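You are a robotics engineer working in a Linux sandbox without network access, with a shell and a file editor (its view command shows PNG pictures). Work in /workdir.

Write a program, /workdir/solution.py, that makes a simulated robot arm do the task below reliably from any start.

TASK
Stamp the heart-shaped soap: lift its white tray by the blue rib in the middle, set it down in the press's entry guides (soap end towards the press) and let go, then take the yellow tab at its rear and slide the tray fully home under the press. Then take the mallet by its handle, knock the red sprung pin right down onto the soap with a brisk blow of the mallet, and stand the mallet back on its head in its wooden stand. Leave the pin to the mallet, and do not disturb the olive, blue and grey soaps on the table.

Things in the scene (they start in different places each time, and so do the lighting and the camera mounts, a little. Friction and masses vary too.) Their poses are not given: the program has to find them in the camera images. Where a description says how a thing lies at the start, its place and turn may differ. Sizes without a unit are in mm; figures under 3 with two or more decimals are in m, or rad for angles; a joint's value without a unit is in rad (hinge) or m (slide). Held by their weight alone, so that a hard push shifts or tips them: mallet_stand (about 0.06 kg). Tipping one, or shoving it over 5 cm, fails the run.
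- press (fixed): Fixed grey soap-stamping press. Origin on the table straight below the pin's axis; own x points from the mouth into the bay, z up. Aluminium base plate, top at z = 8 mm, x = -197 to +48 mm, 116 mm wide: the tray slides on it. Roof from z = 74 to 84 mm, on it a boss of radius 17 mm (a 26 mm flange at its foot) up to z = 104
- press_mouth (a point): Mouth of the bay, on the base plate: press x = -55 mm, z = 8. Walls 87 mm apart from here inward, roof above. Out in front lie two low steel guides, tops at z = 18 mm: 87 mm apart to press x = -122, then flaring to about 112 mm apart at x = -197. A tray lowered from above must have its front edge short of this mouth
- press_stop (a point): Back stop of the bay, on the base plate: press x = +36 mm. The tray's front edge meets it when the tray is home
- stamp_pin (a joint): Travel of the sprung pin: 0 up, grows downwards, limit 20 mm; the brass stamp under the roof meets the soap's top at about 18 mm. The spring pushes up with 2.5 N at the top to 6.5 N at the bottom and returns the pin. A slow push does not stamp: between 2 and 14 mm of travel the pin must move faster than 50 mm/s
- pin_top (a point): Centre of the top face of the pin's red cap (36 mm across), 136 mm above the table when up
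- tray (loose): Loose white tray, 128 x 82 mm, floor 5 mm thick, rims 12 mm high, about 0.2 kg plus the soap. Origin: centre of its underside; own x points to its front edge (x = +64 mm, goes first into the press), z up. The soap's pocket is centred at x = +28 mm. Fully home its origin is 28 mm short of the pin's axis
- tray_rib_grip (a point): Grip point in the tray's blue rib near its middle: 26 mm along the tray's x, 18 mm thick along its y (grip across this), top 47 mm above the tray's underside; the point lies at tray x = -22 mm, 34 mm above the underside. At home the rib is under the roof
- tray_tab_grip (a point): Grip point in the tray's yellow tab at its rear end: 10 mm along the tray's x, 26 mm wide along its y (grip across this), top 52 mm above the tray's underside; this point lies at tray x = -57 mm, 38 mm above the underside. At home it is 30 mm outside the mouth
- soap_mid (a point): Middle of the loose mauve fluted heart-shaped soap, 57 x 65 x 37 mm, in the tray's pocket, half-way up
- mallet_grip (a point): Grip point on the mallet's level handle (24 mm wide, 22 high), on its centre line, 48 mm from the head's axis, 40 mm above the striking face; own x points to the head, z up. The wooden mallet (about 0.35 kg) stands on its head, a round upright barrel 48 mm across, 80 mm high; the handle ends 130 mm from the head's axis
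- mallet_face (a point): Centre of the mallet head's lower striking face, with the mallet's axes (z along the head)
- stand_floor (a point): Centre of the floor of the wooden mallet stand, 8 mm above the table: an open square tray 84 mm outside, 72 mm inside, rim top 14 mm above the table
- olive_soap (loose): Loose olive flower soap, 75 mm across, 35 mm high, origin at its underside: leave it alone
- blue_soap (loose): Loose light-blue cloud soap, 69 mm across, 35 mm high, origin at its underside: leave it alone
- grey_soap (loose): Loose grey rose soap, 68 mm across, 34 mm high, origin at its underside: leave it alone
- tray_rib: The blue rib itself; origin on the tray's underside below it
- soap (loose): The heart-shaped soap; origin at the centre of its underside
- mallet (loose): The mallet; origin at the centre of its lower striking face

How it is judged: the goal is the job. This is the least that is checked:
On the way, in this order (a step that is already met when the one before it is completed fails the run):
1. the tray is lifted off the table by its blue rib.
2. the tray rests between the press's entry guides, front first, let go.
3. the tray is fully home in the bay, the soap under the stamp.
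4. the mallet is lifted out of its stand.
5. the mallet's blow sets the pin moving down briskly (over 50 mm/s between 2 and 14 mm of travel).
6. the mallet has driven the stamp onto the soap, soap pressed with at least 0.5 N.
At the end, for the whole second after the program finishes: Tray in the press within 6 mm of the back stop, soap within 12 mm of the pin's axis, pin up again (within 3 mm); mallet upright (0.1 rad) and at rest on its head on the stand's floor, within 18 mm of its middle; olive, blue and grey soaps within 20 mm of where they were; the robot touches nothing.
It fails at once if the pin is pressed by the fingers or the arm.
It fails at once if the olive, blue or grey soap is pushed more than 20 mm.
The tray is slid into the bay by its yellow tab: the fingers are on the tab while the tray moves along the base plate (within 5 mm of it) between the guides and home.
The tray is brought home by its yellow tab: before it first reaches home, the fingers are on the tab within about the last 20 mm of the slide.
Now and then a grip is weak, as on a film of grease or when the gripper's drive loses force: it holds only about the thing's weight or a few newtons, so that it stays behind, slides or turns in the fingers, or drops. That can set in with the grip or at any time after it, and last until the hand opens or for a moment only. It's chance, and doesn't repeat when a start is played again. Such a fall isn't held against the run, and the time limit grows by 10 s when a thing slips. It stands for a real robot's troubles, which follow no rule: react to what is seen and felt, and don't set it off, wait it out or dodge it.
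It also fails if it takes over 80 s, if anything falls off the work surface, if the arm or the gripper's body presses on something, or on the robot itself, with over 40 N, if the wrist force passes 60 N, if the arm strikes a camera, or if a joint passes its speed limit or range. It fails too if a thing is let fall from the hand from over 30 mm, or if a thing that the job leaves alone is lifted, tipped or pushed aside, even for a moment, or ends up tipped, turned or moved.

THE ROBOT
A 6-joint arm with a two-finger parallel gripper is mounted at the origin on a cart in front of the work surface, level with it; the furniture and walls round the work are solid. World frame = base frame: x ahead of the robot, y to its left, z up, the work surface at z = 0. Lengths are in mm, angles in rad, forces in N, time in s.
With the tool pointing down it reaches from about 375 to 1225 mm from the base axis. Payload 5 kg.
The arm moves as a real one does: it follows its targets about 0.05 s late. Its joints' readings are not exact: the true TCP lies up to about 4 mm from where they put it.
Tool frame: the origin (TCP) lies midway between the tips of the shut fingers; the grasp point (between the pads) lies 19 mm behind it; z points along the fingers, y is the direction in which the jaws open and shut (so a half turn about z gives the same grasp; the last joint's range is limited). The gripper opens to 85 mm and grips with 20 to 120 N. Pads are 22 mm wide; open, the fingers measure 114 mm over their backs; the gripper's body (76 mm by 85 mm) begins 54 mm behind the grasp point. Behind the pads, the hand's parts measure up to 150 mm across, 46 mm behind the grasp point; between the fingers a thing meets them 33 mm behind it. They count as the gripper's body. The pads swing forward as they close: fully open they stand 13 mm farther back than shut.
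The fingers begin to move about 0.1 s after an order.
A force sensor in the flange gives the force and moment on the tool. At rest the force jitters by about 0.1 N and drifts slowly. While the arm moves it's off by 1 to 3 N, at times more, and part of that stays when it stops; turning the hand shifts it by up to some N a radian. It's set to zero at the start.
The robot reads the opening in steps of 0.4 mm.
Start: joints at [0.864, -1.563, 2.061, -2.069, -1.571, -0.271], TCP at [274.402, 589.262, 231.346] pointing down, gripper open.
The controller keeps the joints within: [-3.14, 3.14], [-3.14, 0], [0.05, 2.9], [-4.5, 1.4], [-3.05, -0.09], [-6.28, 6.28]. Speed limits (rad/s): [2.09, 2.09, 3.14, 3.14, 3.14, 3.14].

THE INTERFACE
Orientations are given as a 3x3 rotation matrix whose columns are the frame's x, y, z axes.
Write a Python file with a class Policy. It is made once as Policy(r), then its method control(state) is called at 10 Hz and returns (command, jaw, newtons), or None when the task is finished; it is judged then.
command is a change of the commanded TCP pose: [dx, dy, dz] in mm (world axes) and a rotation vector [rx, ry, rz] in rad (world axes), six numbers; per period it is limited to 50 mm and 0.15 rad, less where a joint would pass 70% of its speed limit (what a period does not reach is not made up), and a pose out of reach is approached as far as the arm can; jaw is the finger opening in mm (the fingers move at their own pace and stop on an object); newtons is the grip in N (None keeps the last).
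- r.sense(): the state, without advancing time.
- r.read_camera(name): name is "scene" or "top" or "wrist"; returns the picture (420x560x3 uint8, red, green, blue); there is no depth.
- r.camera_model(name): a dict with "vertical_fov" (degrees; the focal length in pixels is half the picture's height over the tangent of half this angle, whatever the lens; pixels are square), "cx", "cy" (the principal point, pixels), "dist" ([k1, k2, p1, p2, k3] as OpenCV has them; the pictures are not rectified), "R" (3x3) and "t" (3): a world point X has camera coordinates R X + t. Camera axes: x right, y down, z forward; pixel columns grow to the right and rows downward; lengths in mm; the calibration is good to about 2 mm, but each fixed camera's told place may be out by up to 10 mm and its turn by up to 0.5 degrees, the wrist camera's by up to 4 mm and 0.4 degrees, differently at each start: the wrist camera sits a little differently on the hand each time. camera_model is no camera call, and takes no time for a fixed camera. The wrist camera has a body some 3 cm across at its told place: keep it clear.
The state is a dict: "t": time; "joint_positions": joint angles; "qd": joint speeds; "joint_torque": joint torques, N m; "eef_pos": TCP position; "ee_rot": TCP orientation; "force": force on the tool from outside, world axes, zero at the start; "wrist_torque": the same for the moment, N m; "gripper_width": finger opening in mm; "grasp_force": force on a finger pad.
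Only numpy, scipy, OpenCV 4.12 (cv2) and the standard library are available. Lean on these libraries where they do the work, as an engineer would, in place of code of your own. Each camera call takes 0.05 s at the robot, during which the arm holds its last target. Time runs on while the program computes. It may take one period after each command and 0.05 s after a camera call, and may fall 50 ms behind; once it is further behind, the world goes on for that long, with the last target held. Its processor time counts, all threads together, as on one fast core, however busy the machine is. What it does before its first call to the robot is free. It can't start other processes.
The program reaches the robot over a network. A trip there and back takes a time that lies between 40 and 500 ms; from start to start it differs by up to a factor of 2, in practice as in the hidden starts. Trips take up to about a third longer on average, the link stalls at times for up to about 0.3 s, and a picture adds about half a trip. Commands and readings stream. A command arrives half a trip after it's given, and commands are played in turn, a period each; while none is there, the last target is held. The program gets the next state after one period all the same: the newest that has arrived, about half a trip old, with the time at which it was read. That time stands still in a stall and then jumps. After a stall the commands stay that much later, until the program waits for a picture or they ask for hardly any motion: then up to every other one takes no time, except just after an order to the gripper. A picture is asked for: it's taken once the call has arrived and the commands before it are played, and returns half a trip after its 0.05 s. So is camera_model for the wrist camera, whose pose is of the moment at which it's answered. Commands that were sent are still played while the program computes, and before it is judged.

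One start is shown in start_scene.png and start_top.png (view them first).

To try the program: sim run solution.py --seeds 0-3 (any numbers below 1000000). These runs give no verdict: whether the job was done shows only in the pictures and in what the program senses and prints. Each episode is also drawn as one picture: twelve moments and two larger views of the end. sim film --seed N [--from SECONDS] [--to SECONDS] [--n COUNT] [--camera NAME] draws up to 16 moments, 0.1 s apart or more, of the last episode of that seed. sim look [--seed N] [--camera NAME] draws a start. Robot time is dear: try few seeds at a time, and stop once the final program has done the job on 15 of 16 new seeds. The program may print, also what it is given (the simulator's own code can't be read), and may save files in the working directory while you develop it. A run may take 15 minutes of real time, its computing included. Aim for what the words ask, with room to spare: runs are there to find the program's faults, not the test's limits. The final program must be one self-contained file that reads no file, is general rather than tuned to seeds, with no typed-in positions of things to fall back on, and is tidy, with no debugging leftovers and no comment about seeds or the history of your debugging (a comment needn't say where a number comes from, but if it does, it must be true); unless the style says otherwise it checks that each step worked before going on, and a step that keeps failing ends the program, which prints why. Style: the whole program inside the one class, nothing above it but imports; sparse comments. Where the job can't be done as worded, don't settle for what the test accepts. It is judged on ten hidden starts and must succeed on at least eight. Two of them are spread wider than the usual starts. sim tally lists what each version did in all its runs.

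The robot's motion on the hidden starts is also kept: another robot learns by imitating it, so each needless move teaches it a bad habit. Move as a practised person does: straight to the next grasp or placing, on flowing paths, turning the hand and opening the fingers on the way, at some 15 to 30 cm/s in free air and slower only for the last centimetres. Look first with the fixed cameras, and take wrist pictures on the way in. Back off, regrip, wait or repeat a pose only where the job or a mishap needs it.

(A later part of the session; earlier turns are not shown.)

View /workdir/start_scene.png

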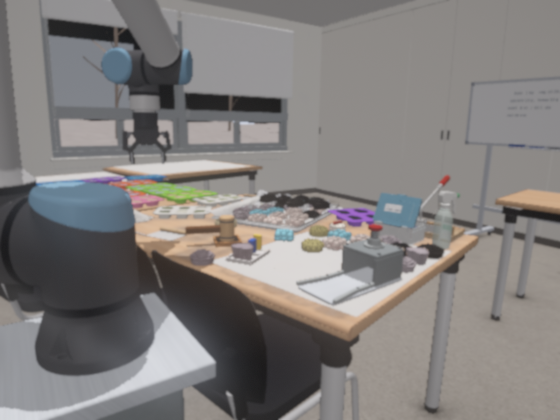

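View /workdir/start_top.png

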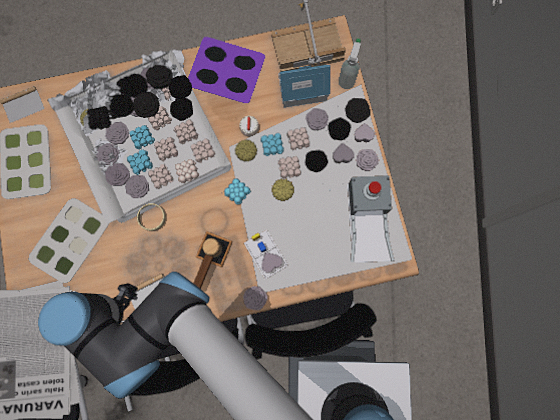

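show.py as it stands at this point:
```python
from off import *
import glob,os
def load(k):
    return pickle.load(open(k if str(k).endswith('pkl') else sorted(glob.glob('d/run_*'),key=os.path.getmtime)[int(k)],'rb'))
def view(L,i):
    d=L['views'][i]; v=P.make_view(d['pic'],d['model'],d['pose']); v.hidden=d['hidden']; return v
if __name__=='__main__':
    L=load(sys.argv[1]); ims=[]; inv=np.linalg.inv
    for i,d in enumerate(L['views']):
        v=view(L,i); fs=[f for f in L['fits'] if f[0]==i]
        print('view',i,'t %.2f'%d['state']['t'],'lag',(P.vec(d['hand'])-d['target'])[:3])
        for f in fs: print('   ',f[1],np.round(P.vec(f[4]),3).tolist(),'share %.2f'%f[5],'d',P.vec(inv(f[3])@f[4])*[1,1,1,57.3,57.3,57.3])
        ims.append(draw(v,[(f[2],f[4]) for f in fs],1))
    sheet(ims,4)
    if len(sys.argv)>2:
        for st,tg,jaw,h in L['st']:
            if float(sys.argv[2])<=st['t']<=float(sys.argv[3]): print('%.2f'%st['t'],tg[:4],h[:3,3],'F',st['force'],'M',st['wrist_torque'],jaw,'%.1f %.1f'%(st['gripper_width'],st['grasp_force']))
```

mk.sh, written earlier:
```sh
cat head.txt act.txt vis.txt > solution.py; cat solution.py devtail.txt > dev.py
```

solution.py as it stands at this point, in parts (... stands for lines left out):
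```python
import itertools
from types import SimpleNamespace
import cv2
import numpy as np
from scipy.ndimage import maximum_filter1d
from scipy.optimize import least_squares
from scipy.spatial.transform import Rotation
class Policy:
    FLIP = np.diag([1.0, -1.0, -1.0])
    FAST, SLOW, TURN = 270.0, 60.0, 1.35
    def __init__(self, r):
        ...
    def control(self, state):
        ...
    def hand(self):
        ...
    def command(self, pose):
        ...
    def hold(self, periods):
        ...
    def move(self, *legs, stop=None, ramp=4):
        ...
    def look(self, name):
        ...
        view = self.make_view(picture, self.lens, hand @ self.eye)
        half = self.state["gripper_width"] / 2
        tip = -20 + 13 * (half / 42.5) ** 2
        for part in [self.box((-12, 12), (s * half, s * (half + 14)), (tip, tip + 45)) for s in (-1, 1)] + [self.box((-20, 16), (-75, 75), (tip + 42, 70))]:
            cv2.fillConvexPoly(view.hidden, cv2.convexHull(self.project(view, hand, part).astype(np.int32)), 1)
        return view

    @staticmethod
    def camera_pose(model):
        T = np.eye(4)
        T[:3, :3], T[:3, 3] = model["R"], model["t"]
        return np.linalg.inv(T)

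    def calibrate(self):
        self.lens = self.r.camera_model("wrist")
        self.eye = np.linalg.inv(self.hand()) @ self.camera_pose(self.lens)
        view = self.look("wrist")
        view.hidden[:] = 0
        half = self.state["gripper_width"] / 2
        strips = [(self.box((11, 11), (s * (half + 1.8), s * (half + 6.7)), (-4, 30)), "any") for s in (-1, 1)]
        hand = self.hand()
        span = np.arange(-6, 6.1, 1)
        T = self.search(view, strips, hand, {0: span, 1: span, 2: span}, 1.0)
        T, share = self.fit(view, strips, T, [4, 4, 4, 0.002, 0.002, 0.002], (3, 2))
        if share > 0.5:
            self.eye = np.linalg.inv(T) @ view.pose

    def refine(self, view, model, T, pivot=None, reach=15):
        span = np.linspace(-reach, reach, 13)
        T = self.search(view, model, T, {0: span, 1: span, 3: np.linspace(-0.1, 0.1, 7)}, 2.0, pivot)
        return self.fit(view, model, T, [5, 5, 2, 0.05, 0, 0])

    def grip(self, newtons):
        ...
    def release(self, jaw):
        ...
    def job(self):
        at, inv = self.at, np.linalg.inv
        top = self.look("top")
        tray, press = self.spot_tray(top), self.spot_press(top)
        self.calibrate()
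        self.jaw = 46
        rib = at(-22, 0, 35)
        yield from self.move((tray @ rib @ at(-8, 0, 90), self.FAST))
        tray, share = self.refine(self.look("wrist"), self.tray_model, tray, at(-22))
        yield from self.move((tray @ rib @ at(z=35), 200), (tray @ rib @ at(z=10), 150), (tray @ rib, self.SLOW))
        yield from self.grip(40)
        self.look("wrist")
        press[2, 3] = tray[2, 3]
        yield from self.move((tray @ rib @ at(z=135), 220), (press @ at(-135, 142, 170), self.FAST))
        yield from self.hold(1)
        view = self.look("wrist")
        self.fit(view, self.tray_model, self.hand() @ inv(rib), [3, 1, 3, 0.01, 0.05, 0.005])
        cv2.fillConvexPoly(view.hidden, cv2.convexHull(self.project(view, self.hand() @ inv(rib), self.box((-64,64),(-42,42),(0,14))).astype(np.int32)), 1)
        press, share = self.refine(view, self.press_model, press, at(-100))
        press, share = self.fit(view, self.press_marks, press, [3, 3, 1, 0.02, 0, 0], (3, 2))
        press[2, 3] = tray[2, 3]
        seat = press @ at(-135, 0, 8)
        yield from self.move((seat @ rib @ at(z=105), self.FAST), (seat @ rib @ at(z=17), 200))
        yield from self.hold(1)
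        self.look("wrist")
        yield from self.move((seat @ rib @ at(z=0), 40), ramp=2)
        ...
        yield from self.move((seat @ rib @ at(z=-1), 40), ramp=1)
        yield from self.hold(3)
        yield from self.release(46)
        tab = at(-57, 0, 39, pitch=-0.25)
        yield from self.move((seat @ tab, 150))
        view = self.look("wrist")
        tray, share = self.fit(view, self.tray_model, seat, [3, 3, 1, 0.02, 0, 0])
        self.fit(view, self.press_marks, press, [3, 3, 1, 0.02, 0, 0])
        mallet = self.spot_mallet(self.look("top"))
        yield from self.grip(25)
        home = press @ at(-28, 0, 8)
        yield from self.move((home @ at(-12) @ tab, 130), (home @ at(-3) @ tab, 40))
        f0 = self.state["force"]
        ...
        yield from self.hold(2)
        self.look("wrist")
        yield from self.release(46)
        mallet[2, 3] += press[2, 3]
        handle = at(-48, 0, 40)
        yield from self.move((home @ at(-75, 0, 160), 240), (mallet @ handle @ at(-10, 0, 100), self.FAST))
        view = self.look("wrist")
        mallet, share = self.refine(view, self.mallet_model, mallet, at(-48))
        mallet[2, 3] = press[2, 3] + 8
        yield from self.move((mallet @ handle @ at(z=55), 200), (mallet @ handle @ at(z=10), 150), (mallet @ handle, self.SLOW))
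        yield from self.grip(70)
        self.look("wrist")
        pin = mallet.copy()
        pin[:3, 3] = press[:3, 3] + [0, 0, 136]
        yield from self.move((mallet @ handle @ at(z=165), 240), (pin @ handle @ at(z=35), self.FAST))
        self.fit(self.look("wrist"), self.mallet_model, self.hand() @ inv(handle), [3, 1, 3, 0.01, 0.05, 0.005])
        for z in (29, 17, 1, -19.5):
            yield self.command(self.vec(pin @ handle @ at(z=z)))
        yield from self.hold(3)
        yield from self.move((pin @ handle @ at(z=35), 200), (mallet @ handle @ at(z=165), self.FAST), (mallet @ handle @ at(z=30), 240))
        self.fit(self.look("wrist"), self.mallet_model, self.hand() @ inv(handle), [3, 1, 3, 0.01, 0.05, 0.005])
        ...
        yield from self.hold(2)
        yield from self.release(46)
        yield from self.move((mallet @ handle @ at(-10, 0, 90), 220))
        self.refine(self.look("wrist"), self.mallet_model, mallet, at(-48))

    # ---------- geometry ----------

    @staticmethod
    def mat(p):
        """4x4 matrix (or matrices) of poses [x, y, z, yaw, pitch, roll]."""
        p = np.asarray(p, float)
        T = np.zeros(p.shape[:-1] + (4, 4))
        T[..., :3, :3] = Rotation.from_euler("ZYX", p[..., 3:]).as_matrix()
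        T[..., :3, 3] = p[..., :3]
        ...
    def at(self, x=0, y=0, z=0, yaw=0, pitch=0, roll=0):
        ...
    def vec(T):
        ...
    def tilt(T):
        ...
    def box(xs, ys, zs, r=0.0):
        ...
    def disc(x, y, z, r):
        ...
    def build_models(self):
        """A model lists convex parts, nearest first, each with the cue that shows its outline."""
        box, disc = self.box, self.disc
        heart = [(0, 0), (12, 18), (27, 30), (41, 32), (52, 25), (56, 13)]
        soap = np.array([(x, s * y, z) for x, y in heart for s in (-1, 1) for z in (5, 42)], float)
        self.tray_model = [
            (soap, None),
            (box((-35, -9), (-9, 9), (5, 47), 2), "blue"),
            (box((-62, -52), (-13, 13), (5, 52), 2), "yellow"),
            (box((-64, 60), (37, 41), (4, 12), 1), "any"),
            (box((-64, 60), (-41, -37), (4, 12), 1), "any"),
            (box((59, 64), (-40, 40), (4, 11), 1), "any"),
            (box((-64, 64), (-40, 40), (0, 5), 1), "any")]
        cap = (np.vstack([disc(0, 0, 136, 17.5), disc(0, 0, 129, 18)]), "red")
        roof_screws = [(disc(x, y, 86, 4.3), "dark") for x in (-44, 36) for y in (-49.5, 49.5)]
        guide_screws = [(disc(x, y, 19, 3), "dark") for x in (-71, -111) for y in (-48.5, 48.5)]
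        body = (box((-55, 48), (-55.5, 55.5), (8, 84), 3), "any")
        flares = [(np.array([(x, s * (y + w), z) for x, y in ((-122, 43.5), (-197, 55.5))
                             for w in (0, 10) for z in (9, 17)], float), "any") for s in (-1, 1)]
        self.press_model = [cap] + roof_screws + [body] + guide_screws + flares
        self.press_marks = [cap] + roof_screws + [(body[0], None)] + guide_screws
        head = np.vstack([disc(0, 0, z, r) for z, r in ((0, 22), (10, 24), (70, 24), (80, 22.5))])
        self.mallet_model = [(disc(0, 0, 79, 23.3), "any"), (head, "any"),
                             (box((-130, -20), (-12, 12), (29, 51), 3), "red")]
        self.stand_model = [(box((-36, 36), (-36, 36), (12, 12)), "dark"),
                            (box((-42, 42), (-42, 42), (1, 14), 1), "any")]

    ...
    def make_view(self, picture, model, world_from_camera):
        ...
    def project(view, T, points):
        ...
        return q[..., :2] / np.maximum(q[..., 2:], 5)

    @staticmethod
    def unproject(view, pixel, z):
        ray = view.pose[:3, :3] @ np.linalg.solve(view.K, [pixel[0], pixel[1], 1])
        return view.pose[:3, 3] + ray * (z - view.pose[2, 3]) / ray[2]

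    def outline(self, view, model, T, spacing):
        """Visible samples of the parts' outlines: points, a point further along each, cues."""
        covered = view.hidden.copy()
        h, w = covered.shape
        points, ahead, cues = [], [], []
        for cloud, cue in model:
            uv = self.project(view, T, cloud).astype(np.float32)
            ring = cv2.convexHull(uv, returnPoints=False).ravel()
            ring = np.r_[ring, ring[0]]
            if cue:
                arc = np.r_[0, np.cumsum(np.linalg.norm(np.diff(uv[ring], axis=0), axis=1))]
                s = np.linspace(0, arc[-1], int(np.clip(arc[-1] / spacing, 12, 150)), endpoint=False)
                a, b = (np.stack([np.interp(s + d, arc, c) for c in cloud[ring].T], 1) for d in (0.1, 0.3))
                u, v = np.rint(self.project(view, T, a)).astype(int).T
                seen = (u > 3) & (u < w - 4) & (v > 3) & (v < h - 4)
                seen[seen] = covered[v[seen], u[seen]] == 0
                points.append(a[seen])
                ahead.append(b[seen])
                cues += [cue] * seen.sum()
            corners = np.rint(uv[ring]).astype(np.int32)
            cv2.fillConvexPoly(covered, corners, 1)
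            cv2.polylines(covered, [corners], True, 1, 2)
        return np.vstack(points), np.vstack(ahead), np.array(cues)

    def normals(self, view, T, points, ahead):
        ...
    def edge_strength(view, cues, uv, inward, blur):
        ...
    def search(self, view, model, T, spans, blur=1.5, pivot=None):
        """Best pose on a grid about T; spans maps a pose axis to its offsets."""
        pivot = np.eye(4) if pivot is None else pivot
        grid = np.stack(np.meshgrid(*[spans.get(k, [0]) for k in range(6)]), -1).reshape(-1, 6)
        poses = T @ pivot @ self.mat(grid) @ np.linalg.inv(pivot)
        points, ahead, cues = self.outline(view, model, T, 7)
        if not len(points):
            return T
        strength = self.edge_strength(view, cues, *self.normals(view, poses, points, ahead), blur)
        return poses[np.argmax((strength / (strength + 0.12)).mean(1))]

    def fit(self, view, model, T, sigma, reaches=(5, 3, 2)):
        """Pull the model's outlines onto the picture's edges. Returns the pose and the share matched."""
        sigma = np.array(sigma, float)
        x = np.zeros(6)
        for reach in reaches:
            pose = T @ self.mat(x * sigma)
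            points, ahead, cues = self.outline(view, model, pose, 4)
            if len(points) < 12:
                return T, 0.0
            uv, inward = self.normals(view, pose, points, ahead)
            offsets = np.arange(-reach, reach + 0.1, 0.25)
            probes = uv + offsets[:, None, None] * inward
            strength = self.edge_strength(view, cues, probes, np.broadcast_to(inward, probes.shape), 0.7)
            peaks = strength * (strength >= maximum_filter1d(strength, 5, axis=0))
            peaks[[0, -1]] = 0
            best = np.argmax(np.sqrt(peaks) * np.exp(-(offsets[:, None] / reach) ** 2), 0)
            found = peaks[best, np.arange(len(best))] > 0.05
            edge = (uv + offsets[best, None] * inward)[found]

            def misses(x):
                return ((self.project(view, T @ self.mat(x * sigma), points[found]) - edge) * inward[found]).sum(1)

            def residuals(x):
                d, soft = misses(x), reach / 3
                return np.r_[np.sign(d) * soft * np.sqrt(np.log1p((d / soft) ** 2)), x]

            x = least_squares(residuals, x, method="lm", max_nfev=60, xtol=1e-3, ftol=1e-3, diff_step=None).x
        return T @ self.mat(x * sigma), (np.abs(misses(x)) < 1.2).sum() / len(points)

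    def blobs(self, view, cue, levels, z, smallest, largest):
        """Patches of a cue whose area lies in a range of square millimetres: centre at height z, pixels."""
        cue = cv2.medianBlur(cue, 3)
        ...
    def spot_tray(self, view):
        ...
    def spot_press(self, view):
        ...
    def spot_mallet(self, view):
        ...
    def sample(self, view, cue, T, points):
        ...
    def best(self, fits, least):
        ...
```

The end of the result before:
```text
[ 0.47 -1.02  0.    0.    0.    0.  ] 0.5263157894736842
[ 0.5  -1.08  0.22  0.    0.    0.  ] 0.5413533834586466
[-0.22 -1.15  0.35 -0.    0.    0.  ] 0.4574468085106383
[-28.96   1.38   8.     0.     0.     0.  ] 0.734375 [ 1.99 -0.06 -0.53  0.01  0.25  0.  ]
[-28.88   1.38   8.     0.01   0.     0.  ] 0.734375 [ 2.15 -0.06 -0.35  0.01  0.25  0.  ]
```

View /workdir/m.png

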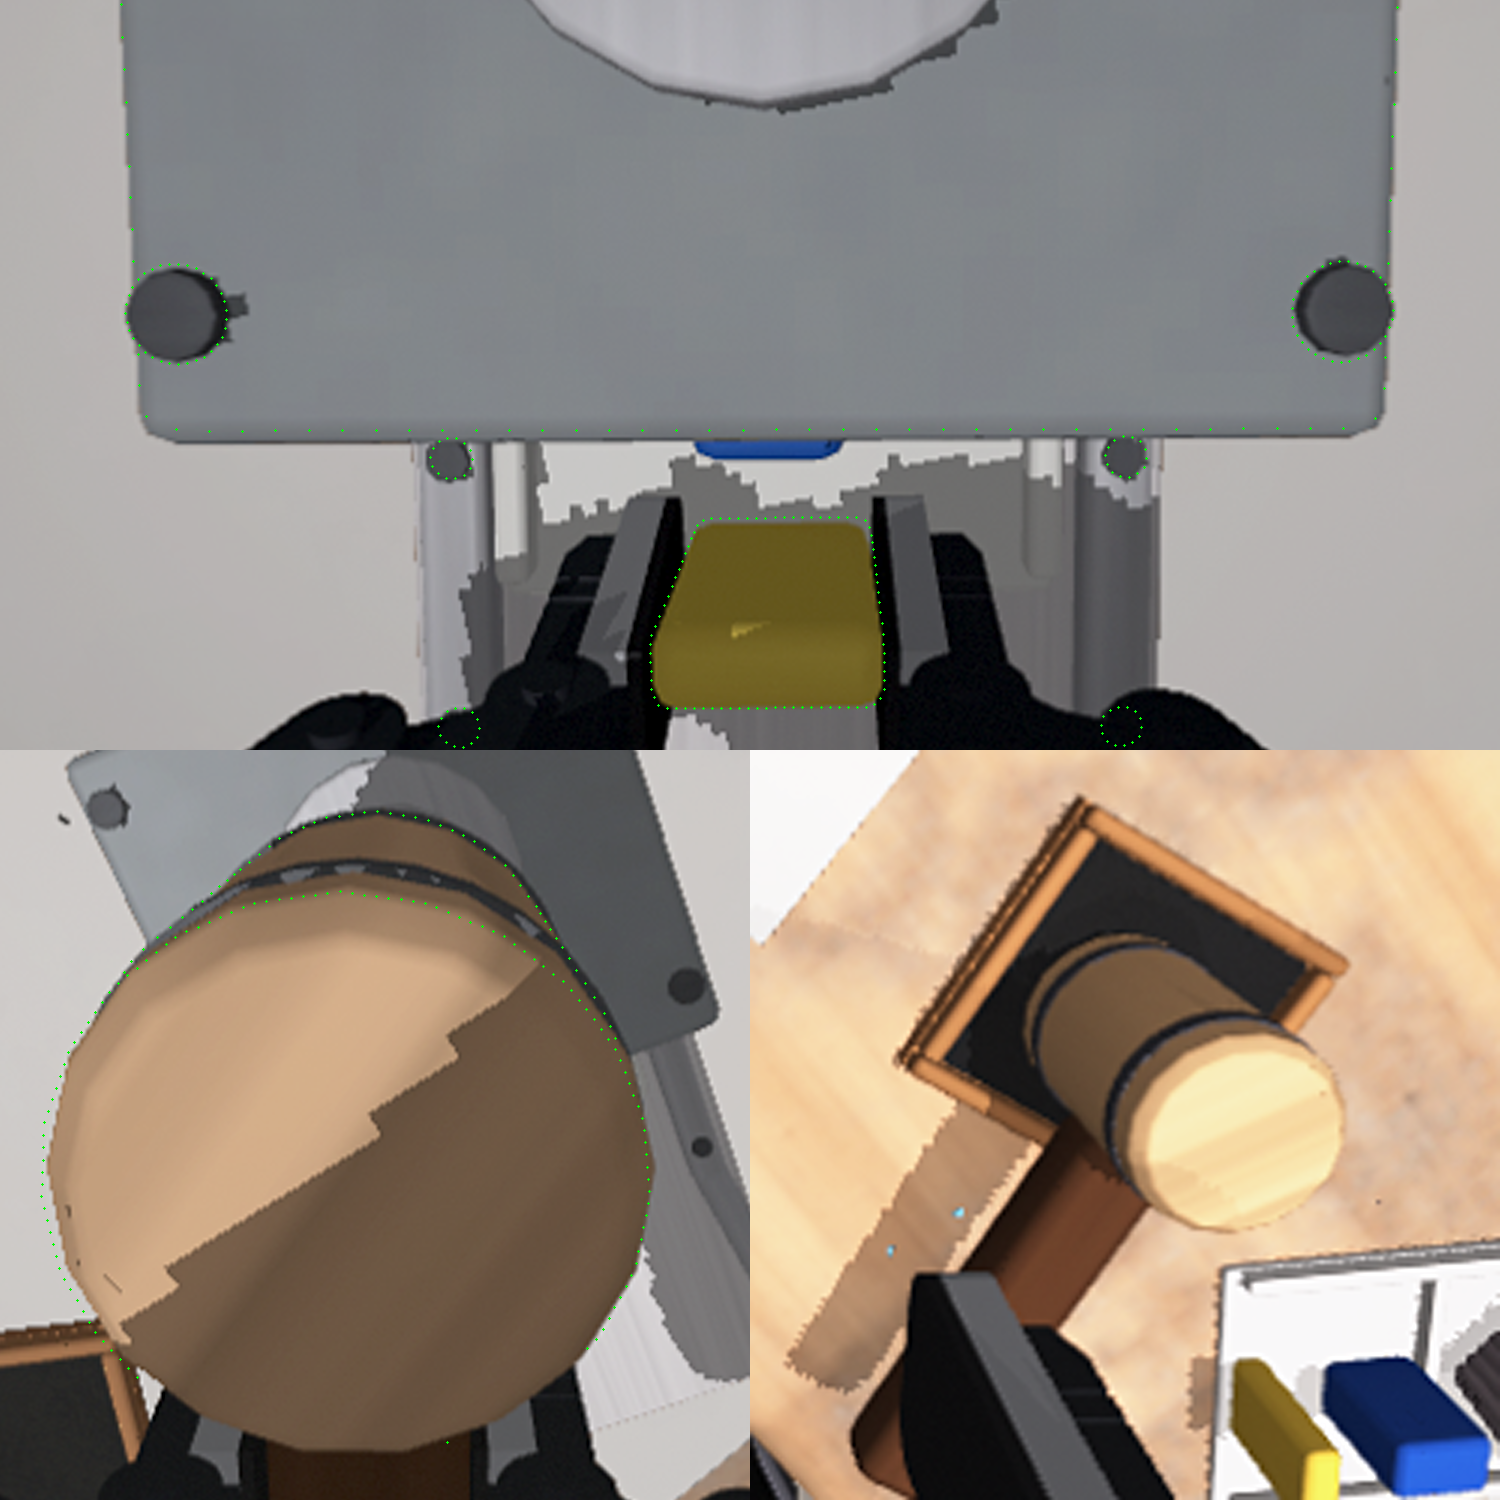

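```bash
cd /workdir; cat > act.txt <<'E'
    """Stamps the soap. Poses are 4x4 matrices in mm; the hand's frame sits at the grasp point,
    with z up the arm and x towards the wrist camera. Steps are generators of commands."""

    FAST, SLOW, TURN = 270.0, 60.0, 1.35
    OPEN = 46.0

    def __init__(self, r):
        self.build_models()
        self.rib = self.at(-22, 0, 35)
        self.tab = self.at(-57, 0, 39, pitch=-0.25)  # leaning back keeps the camera clear of the pin
        self.handle = self.at(-48, 0, 40)
        self.r = r
        self.state = r.sense()
        self.target = self.vec(self.hand())
        self.jaw, self.newtons = 85.0, 30.0
        self.tray = self.press = self.mallet = self.stand = self.eye = self.lens = None
        self.bias = np.zeros(3)  # what the top camera's estimates are off by
        self.table = None  # the table's height as the joint readings have it
        self.stamped = False
        self.steps = self.job()

    def control(self, state):
        self.state = state
        try:
            return next(self.steps, None)
        except RuntimeError as reason:
            print("Stopped:", reason)
            return None

    # ---------- the job ----------

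    def job(self):
        top = self.look("top")
        self.tray, self.press = self.spot_tray(top), self.spot_press(top)
        self.calibrate()
        if self.press is None:
            self.press = yield from self.find(self.spot_press, "press")
        yield from self.persist(self.load_tray, 4, "the tray would not go into the guides")
        self.mallet = self.seen_from("top", self.spot_mallet)
        yield from self.persist(self.slide_tray, 4, "the tray would not slide home")
        yield from self.persist(self.use_mallet, 6, "the soap was not stamped and the mallet put back")

    @staticmethod
    def persist(step, tries, complaint):
        for _ in range(tries):
            if (yield from step()):
                return
        raise RuntimeError(complaint)

    def load_tray(self):
        at, inv = self.at, np.linalg.inv
        self.jaw = self.OPEN
        guess, self.tray = self.tray, None
        if guess is None:
            guess = yield from self.find(self.spot_tray, "tray")
        yield from self.move(*self.route(self.above(guess @ self.rib, 90) @ at(-8)))
        tray = self.locate(self.look("wrist"), self.tray_model, guess, self.rib)
        if tray is None:
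            return False
        if self.table is None:
            self.table = float(np.clip(tray[2, 3], -6, 6))
            self.bias = np.r_[(tray - guess)[:2, 3].clip(-20, 20), self.table]
            self.press[:3, 3] += self.bias
        if not (yield from self.take(tray @ self.rib, 18, 35)):
            self.tray = tray
            return False

        # A stop just left of the guides lets the camera see their screws past the tray.
        beside = self.press @ at(-143, 28, 50) @ self.rib
        if not (yield from self.move(*self.route(beside, 145, 130), stop=lambda: self.lost(18))):
            return False
        for _ in range(3):
            view = self.look("wrist")
            if self.lost(18):
                return False
            held, slipped = self.in_hand(view, self.tray_model, self.rib)
            self.hide(view, self.hand() @ inv(held), self.box((-64, 64), (-41, 41), (0, 12)), self.tray_model[0][0])
            if not self.locate_press(view):
                yield from self.move((self.press @ at(-143, 45, 75) @ held, 150))
                continue
            seat = self.press @ at(-135, 0, 10 if slipped else 8.3) @ held
            if (yield from self.set_down((self.above(seat, 32), 120), (self.above(seat, 8), 110), (seat, 40))):
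                break
            yield from self.move((self.press @ at(-143, 28, 50) @ held, 120))
        else:
            raise RuntimeError("the tray could not be lined up with the guides")

        yield from self.release()
        tray = self.press @ at(-135, 0, 8)
        clear = [(self.mat(self.target) @ at(z=40), 150), (self.above(tray @ self.tab, 40), 150)] if slipped else []
        yield from self.move(*clear, (tray @ self.tab, 150))
        return self.tray_in_guides(tray)

    def tray_in_guides(self, guess):
        view = self.look("wrist")
        self.locate_press(view, 3)
        self.tray = self.locate(view, self.tray_model, guess, self.rib)
        if self.tray is None:
            return False
        x, y, z, yaw = self.vec(np.linalg.inv(self.press) @ self.tray)[:4]
        return x > -175 and abs(y) < 6 and abs(z - 8) < 4 and abs(yaw) < 0.12 and self.tilt(self.tray) < 0.06

    def slide_tray(self):
        at = self.at
        start = (np.linalg.inv(self.press) @ self.tray)[0, 3]
        grasp = self.press @ at(start, 0, 8) @ self.tab
        if np.linalg.norm(grasp[:3, 3] - self.target[:3]) > 3:
            yield from self.move((grasp, 120))
        if (yield from self.grip(26, 25)):
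            ahead = self.press[:3, 0]
            near = self.above(self.mat(self.target), 0.6)
            near[:3, 3] += ahead * max(-32 - start, 0)
            rest = self.state["force"]
            yield from self.move((near, 130), ramp=5,
                                 stop=lambda: self.lost(26) or (rest - self.state["force"]) @ ahead > 15)
            gap = self.gap_to_stop()
            if gap < 9 and not self.lost(26):
                if (yield from self.feel_stop(gap)) or self.gap_to_stop() < 1.5:
                    yield from self.release()
                    return True
        yield from self.release()
        here = (np.linalg.inv(self.press) @ self.mat(self.target) @ np.linalg.inv(self.tab))[0, 3]
        behind = (start + here) / 2 - 10
        if here - start > 5:
            yield from self.move((self.press @ at(behind, 0, 8) @ self.tab, 120))
        view = self.look("wrist")
        self.hide(view, self.press, self.press_body)
        guesses = [self.search(view, self.tray_model[1:3], self.press @ at(x, 0, 8),
                               {0: np.arange(-10, 11, 1.5), 1: [-2, 0, 2]}, 2.0) for x in np.arange(start, -20, 15)]
        self.tray = max(guesses, key=lambda guess: guess[1])[0]
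        return False

    def gap_to_stop(self):
        view = self.look("wrist")
        self.locate_press(view, 2)
        self.hide(view, self.press, self.press_body)
        tab = self.tray_model[2:3]
        tray = self.hand() @ np.linalg.inv(self.tab)
        tray[2, 3] = self.table + 8.5
        tray, _ = self.search(view, tab, tray, {0: np.arange(-16, 6, 0.7), 1: [-1, 0, 1]}, 1.5)
        tray, share = self.fit(view, tab, tray, [2, 1, 0, 0, 0, 0], (3, 2))
        return -28 - (np.linalg.inv(self.press) @ tray)[0, 3] if share > 0.3 else np.inf

    def feel_stop(self, gap):
        """The arm is stiff, so the target never leads the hand by much near the stop."""
        ahead = np.r_[self.press[:3, 0], 0, 0, 0]
        rest, end = self.state["force"], self.target @ ahead + gap + 1.2
        if gap > 0.8:
            yield from self.move((self.mat(self.target + ahead * (gap - 0.6)), 25), ramp=2)
        for _ in range(16):
            lead = (self.target - self.vec(self.hand())) @ ahead
            if (rest - self.state["force"]) @ ahead[:3] > 6:
                yield self.command(self.target - ahead * max(lead, 0))
                return True
            yield self.command(self.target + ahead * 0.2 * (lead < 0.5 and self.target @ ahead < end))
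        return False

    def use_mallet(self):
        """One round: look at the mallet, then finish, or take it, stamp if need be and stand it back."""
        at, inv = self.at, np.linalg.inv
        self.jaw = self.OPEN
        guess, self.mallet = self.mallet, None
        if guess is None:
            guess = yield from self.find(self.spot_mallet, "mallet")
        yield from self.move(*self.route(self.above(guess @ self.handle, 100) @ at(-10)))
        view = self.look("wrist")
        mallet = self.locate(view, self.mallet_model, guess, self.handle)
        if mallet is None:
            return False
        self.locate_stand(view, mallet)
        if self.tilt(mallet) < 0.06 and np.hypot(*(mallet - self.stand)[:2, 3]) < 14:
            if self.stamped:
                return True
            mallet[2, 3] = self.table + 8
        if not (yield from self.take(mallet @ self.handle, 24, 70)):
            self.mallet = mallet
            return False

        held = self.handle
        pin = self.stand.copy()
        pin[:3, 3] = self.press[:3, 3] + [0, 0, 136]
        if not self.stamped:
            if not (yield from self.carry_mallet(self.above(pin, 35) @ held)):
                return False
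            held, slipped = self.in_hand(self.look("wrist"), self.mallet_model, self.handle)
            if not slipped:
                yield from self.strike(pin @ held)
        if not (yield from self.carry_mallet(self.above(self.stand, 50) @ held)):
            return False
        for _ in range(3):
            view = self.look("wrist")
            if self.lost(24):
                return False
            held, slipped = self.in_hand(view, self.mallet_model, self.handle)
            down = self.above(self.stand, 2.5 if slipped else 0.3) @ held
            if (yield from self.set_down((self.above(down, 30), 140), (self.above(down, 8), 120), (down, 40))):
                break
            yield from self.move((self.above(down, 50), 120))
        yield from self.release()
        self.mallet = self.stand.copy()
        return False

    def carry_mallet(self, goal):
        return (yield from self.move(*self.route(goal, 205 + self.table, 0), stop=lambda: self.lost(24)))

    def strike(self, touching):
        """Blows from 35 mm above the pin, each deeper than the last, until the soap is felt."""
        for depth in (21, 23, 25):
            rest, felt = self.state["force"][2], []
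            # The pin's whole travel falls within one command, so a stalled link cannot slow it.
            for z in (29, 17, 1, -depth, -depth, -depth, 4 - depth, -4, 12, 24):
                yield self.command(self.vec(self.above(touching, z)))
                felt.append(self.state["force"][2] - rest)
            for _ in range(6):
                self.stamped = max(felt) > 10  # the spring alone gives 6.5 N at most
                if self.stamped or self.lost(24):
                    return
                yield self.command(self.vec(self.above(touching, 35)))
                felt.append(self.state["force"][2] - rest)
            if self.in_hand(self.look("wrist"), self.mallet_model, self.handle)[1]:
                return

    # ---------- motion ----------

    def hand(self):
        T = np.eye(4)
        T[:3, :3] = self.state["ee_rot"] @ np.diag([1.0, -1.0, -1.0])
        T[:3, 3] = self.state["eef_pos"]
        return T @ self.at(z=19)

    def command(self, pose):
        old, new = (self.mat(p) @ self.at(z=-19) for p in (self.target, pose))
        self.target = np.r_[pose[:3], self.nearest(pose[3], self.target[3]), pose[4:]]
        turn = Rotation.from_matrix(new[:3, :3] @ old[:3, :3].T).as_rotvec()
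        return np.r_[new[:3, 3] - old[:3, 3], turn], self.jaw, self.newtons

    @staticmethod
    def nearest(yaw, to):
        return to + (yaw - to + np.pi) % (2 * np.pi) - np.pi

    def move(self, *legs, stop=None, ramp=4, jaw=None):
        """Follow (pose, speed) legs with rounded corners; False if stop() cut it short."""
        times, poses = [0.0], [self.target]
        for T, speed in legs:
            pose = self.vec(T)
            pose[3] = self.nearest(pose[3], poses[-1][3])
            if abs(pose[3] - poses[-1][3]) > 1:  # long turns keep the last joint near mid-range
                pose[3] = self.nearest(pose[3], 0.55)
            step = pose - poses[-1]
            times.append(times[-1] + max(np.linalg.norm(step[:3]) / speed, np.linalg.norm(step[3:]) / self.TURN, 1e-3))
            poses.append(pose)
        if times[-1] < 0.005:
            return True
        ticks = np.linspace(0, times[-1], max(int(np.ceil(times[-1] * 10 - 0.1)), 1) + 1)
        window = np.hanning(ramp + 2)[1:-1]
        steps = [np.convolve(np.diff(np.interp(ticks, times, axis)), window / window.sum())
                 for axis in np.transpose(poses)]
        path = self.target + np.cumsum(np.transpose(steps), 0)
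        for i, pose in enumerate(path):
            if stop and stop():
                return False
            if jaw is not None and i >= len(path) - 2:
                self.jaw = jaw
            yield self.command(pose)
        return True

    def route(self, goal, height=135, berth=75):
        """Legs that cross the table at a safe height, higher if they pass within berth of the pin."""
        here, there = self.target[:3], goal[:3, 3]
        if np.hypot(*(there - here)[:2]) < 25 and abs(self.nearest(self.vec(goal)[3] - self.target[3], 0)) < 0.5:
            return [(goal, 220)]
        if self.press is not None:
            if np.hypot(*(np.linspace(here, there, 30) - self.press[:3, 3])[:, :2].T).min() < berth:
                height += 50
        legs = []
        if here[2] < height - 15:
            legs.append((self.above(self.mat(self.target), height - here[2]), 230))
        if there[2] < height - 15:
            return legs + [(self.above(goal, height - there[2]), self.FAST), (goal, 210)]
        return legs + [(goal, self.FAST)]

    def take(self, grasp, width, newtons):
        self.newtons = newtons
        yield from self.move((grasp @ self.at(z=45), 200), (grasp @ self.at(z=10), 160), (grasp, self.SLOW), jaw=0.0)
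        if (yield from self.grip(width, newtons)):
            return True
        yield from self.release()
        return False

    def grip(self, width, newtons):
        self.jaw, self.newtons = 0.0, newtons
        for _ in range(12):
            yield self.command(self.target)
            if abs(self.state["gripper_width"] - width) < 3 and self.state["grasp_force"] > 0.6 * newtons:
                return True
        return False

    def lost(self, width):
        return self.state["gripper_width"] < width - 4

    def set_down(self, *legs):
        """Lower what is held; False if it met something well short of its place."""
        rest = self.state["force"][2]
        arrived = yield from self.move(*legs, ramp=3, stop=lambda: self.state["force"][2] - rest > 15)
        return arrived or self.hand()[2, 3] - legs[-1][0][2, 3] < 4

    def release(self):
        self.jaw = max(self.OPEN, self.state["gripper_width"] + 15)
        firm = self.state["gripper_width"]
        for _ in range(8):
            yield self.command(self.target)
            if self.state["gripper_width"] > firm + 1:
                break

    # ---------- finding things ----------

    def look(self, name):
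        picture = self.r.read_camera(name)
        self.state = self.r.sense()
        if name != "wrist":
            model = self.r.camera_model(name)
            return self.make_view(picture, model, self.camera_pose(model))
        view = self.make_view(picture, self.lens, self.hand() @ self.eye)
        half = self.state["gripper_width"] / 2
        tip = -20 + 13 * (half / 42.5) ** 2
        for side in (-1, 1):
            self.hide(view, self.hand(), self.box((-12, 12), (side * (half + 2), side * (half + 14)), (tip, tip + 45)),
                      self.box((-20, 16), (side * (half + 2), side * 75), (tip + 44, 70)))
        return view

    @staticmethod
    def camera_pose(model):
        T = np.eye(4)
        T[:3, :3], T[:3, 3] = model["R"], model["t"]
        return np.linalg.inv(T)

    def calibrate(self):
        """Correct the wrist camera's told place from the grey side strips of the open finger pads."""
        self.lens = self.r.camera_model("wrist")
        self.eye = np.linalg.inv(self.hand()) @ self.camera_pose(self.lens)
        view = self.look("wrist")
        view.hidden[:] = 0
        half = self.state["gripper_width"] / 2
        strips = [(self.box((11, 11), (s * (half + 1.8), s * (half + 6.7)), (-4, 30)), "any") for s in (-1, 1)]
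        T, _ = self.search(view, strips, self.hand(), dict.fromkeys(range(3), np.arange(-6, 6.1, 1)), 1.0)
        T, share = self.fit(view, strips, T, [4, 4, 4, 0.002, 0.002, 0.002], (3, 2))
        if share > 0.5:
            self.eye = np.linalg.inv(T) @ view.pose

    def seen_from(self, name, spot):
        T = spot(self.look(name))
        if T is not None:
            T[:3, 3] += self.bias if name == "top" else [0, 0, self.bias[2]]
        return T

    def find(self, spot, what):
        """Look with the top and wrist cameras, then again with the arm swung out of the way."""
        for swing in (0, -0.45, 0.9):
            if swing:
                aside = self.at(yaw=swing) @ self.at(*self.target[:2], 280, self.target[3])
                yield from self.move(*self.route(aside, 200))
            for name in ("top", "wrist"):
                T = self.seen_from(name, spot)
                if T is not None:
                    return T
        raise RuntimeError(f"the {what} is nowhere to be seen")

    def locate(self, view, model, guess, pivot):
        """Pose of a thing near a guess: level if that fits the picture, otherwise tilted."""
        span = np.linspace(-18, 18, 15)
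        T, _ = self.search(view, model, guess, {0: span, 1: span, 3: np.linspace(-0.12, 0.12, 7)}, 2.0, pivot)
        level = self.fit(view, model, T, [5, 5, 2, 0.05, 0, 0])
        if level[1] > 0.62:
            return level[0]
        fits = [(level[0], level[1] + 0.08)]
        return self.best(fits, 0.45)

    def locate_press(self, view, reach=14):
        span = np.linspace(-reach, reach, reach + 1)
        turns = np.linspace(-0.004, 0.004, 7) * reach
        T, _ = self.search(view, self.press_model, self.press, {0: span, 1: span, 3: turns}, 2.0, self.at(-100))
        T, _ = self.fit(view, self.press_model, T, [3, 3, 0, 0.02, 0, 0], (5, 3))
        T, share = self.fit(view, self.press_marks, T, [2, 2, 0, 0.01, 0, 0], (4, 2))
        if share > 0.5:
            self.press = T
        return share > 0.5

    def locate_stand(self, view, mallet):
        """Keeps the pose in which the mallet is to be stood: mid-stand, with its first heading."""
        if self.stand is None:
            self.stand = self.at(*mallet[:2, 3], self.table + 8, self.vec(mallet)[3])
        self.hide(view, mallet, *[cloud for cloud, _ in self.mallet_model])
        span = np.linspace(-15, 15, 11)
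        guesses = [self.search(view, self.stand_model, self.stand @ self.at(z=-8, yaw=yaw),
                               {0: span, 1: span, 3: [-0.13, -0.065, 0, 0.065, 0.13]}, 2.5)
                   for yaw in np.linspace(0, np.pi / 2, 5, endpoint=False)]
        T, share = self.fit(view, self.stand_model, max(guesses, key=lambda g: g[1])[0], [4, 4, 0, 0.05, 0, 0])
        if share > 0.5:
            self.stand[:2, 3] = T[:2, 3]

    def in_hand(self, view, model, grasp):
        """The hand's pose in the frame of the thing it holds, and whether that has slipped from grasp."""
        inv, hand = np.linalg.inv, self.hand()
        sigma = [2, 1, 2, 0.01, 0.03, 0.005]
        T, share = self.fit(view, model, hand @ inv(grasp), sigma)
        if share < 0.6:
            slides = {0: np.arange(-10, 50, 2), 2: np.arange(-20, 11, 2)}
            guesses = [self.search(view, model, hand @ self.at(pitch=pitch) @ inv(grasp), slides, 3.0)
                       for pitch in np.arange(-0.3, 1.3, 0.1)]
            guesses.sort(key=lambda guess: -guess[1])
            fits = [self.fit(view, model, guess, sigma, (8, 4, 2)) for guess, _ in guesses[:3]]
            T, share = max(fits + [(T, share + 0.05)], key=lambda fit: fit[1])
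        x, _, z, _, pitch, _ = self.vec(inv(hand) @ T @ grasp)
        if share < 0.35 or (abs(pitch) < 0.06 and np.hypot(x, z) < 3):
            return grasp, False
        return grasp @ inv(self.at(x, 0, z, pitch=pitch)), True

E
python3 - <<'E'
s=open('vis.txt').read()
def R(a,b):
    global s
    assert a in s,a
    s=s.replace(a,b)
R('''    @staticmethod
    def tilt''','''    def above(self, T, height):
        return self.at(z=height) @ T

    @staticmethod
    def tilt''')
R("4.3), \"dark\") for x in (-44, 36)","4.1), \"dark\") for x in (-43, 37)")
R("(-71, -111)","(-70, -110)")
R('''        body = (box((-55, 48), (-55.5, 55.5), (8, 84), 3), "any")
''','''        self.press_body = box((-55, 48), (-55.5, 55.5), (8, 84), 3)
''')
R("[body] +","[(self.press_body, \"any\")] +")
R("(body[0], None)","(self.press_body, None)")
R('''((0, 22), (10, 24), (70, 24), (80, 22.5))])''','''((0, 21), (3, 23.8), (12, 24.3), (68, 24.3), (77, 23.8), (80, 21))])''')
R('''(disc(0, 0, 79, 23.3), "any")''','''(head[head[:, 2] > 70], "any")''')
R('''    def outline(''','''    def hide(self, view, T, *clouds):
        for cloud in clouds:
            hull = cv2.convexHull(np.rint(self.project(view, T, cloud)).astype(np.int32))
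            cv2.fillConvexPoly(view.hidden, hull, 1)
            cv2.polylines(view.hidden, [hull], True, 1, 3)

    def outline(''')
R('''        if not len(points):
            return T
''','''        if len(points) < 8:
            return T, 0.0
''')
R('''        return poses[np.argmax((strength / (strength + 0.12)).mean(1))]''','''        scores = (strength / (strength + 0.12)).sum(1) / (len(points) + 10)
        return poses[np.argmax(scores)], scores.max()''')
R('Best pose on a grid about T;','Best pose on a grid about T, and its score;')
R("T = self.search(","T, _ = self.search(")
R(", diff_step=None","")
open('vis.txt','w').write(s)
E
cat >> devtail.txt <<'E'
def _wrap(name):
    f = getattr(Base, name)
    def g(s, *a, **k):
        out = f(s, *a, **k)
        if hasattr(out, "send"):
            def gen():
                r = yield from out
                s.L["ev"].append((s.state["t"], name, r if not isinstance(r, np.ndarray) else s.vec(r))); return r
            return gen()
        o = out
        if name == "in_hand": o = (out[1], np.round(s.vec(np.linalg.inv(out[0]) @ a[2]), 2).tolist())
        s.L["ev"].append((s.state["t"], name, o)); return out
    setattr(Policy, name, g)
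for _n in "load_tray slide_tray use_mallet strike feel_stop gap_to_stop set_down take in_hand locate_press find carry_mallet right_mallet".split():
    if hasattr(Base, _n): _wrap(_n)
E
cat > summ.py <<'E'
from show import *
inv=np.linalg.inv
for k in sys.argv[1:]:
    L=load(k); print('==',k,'T',L['st'][-1][0]['t'])
    f=[f for f in L['fits'] if f[0]==1]; print(' cal',P.vec(inv(L['views'][1]['hand'])@f[0][4])[:3],'%.2f'%f[0][5])
    print(' ',' '.join('%.1f:%s=%s'%(t,n,'%.2f'%r if isinstance(r,float) else r) for t,n,r in L['ev']))
    print(' ',' '.join('%d:%s %.2f'%(f[0],f[1][:1]+f[1][-2:],f[5]) for f in L['fits']))
    pm=[f for f in L['fits'] if f[1]=='press_marks']
    if pm: print('  press',[np.round(P.vec(inv(pm[-1][4])@f[3 if i==0 else 4]@P.at(-100))[[0,1,3]]*[1,1,57]+[100,0,0],1).tolist() for i,f in enumerate(pm[:1]+pm)])
    print('  z',[(f[1][0],round(f[4][2,3],1)) for f in L['fits'] if f[1] in('tray_model','mallet_model') and f[0]>1 and 'dist' in L['views'][f[0]]['model'] and L['views'][f[0]]['pose'][2,3]<600 and f[4][2,3]<20])
    F=np.array([s[0]['force'] for s in L['st']]); T=np.array([s[0]['t'] for s in L['st']])
    for t,n,r in L['ev']:
        if n in('strike','feel_stop','set_down'):
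            m=(T>t-1.1)&(T<t+.5); d=F[m]-F[m][0]; print('  ',n,'dFz',np.round(d[:,2]).astype(int),'dFx max %.0f'%np.abs(d[:,0]).max())
    G=np.array([(s[0]['grasp_force'],s[2],s[0]['gripper_width']) for s in L['st']]); 
    print('  grip',' '.join('%d'%g[0] if g[1]==0 else '.' for g in G[::2]))
E
echo b > d/tag; sh mk.sh; sim run dev.py --seeds 1-3; python3 summ.py -3 -2 -1; python3 show.py -3 >/dev/null
```

View /workdir/m.png

```text
seed 1: ran (24.43 s, 1.07 s of it while the program computed)
  peaks (forces smoothed over 0.04 s; joint_speed as a share of its limit): {'wrist_N': 31.66, 'joint_speed': 0.5}
  printed:
    d/run_b_217701498.pkl
seed 2: ran (27.0 s, 1.07 s of it while the program computed)
  peaks (forces smoothed over 0.04 s; joint_speed as a share of its limit): {'wrist_N': 33.53, 'joint_speed': 0.38}
  printed:
    d/run_b_217701498.pkl
seed 3: ran (23.97 s, 1.03 s of it while the program computed)
  peaks (forces smoothed over 0.04 s; joint_speed as a share of its limit): {'wrist_N': 31.99, 'joint_speed': 0.38}
  printed:
    d/run_b_217701498.pkl
seed 1 drawn, picture: /workdir/pics/film_6_1.png
seed 2 drawn, picture: /workdir/pics/film_6_2.png
seed 3 drawn, picture: /workdir/pics/film_6_3.png
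3 run
Traceback (most recent call last):
  File "/workdir/summ.py", line 4, in <module>
    L=load(k); print('==',k,'T',L['st'][-1][0]['t'])
  File "/workdir/show.py", line 4, in load
    return pickle.load(open(k if str(k).endswith('pkl') else sorted(glob.glob('d/run_*'),key=os.path.getmtime)[int(k)],'rb'))
                                                             ~~~~~~~~~~~~~~~~~~~~~~~~~~~~~~~~~~~~~~~~~~~~~~~~~^^^^^^^^
IndexError: list index out of range
Traceback (most recent call last):
  File "/workdir/show.py", line 8, in <module>
    L=load(sys.argv[1]); ims=[]; inv=np.linalg.inv
  File "/workdir/show.py", line 4, in load
    return pickle.load(open(k if str(k).endswith('pkl') else sorted(glob.glob('d/run_*'),key=os.path.getmtime)[int(k)],'rb'))
                                                             ~~~~~~~~~~~~~~~~~~~~~~~~~~~~~~~~~~~~~~~~~~~~~~~~~^^^^^^^^
IndexError: list index out of range
```

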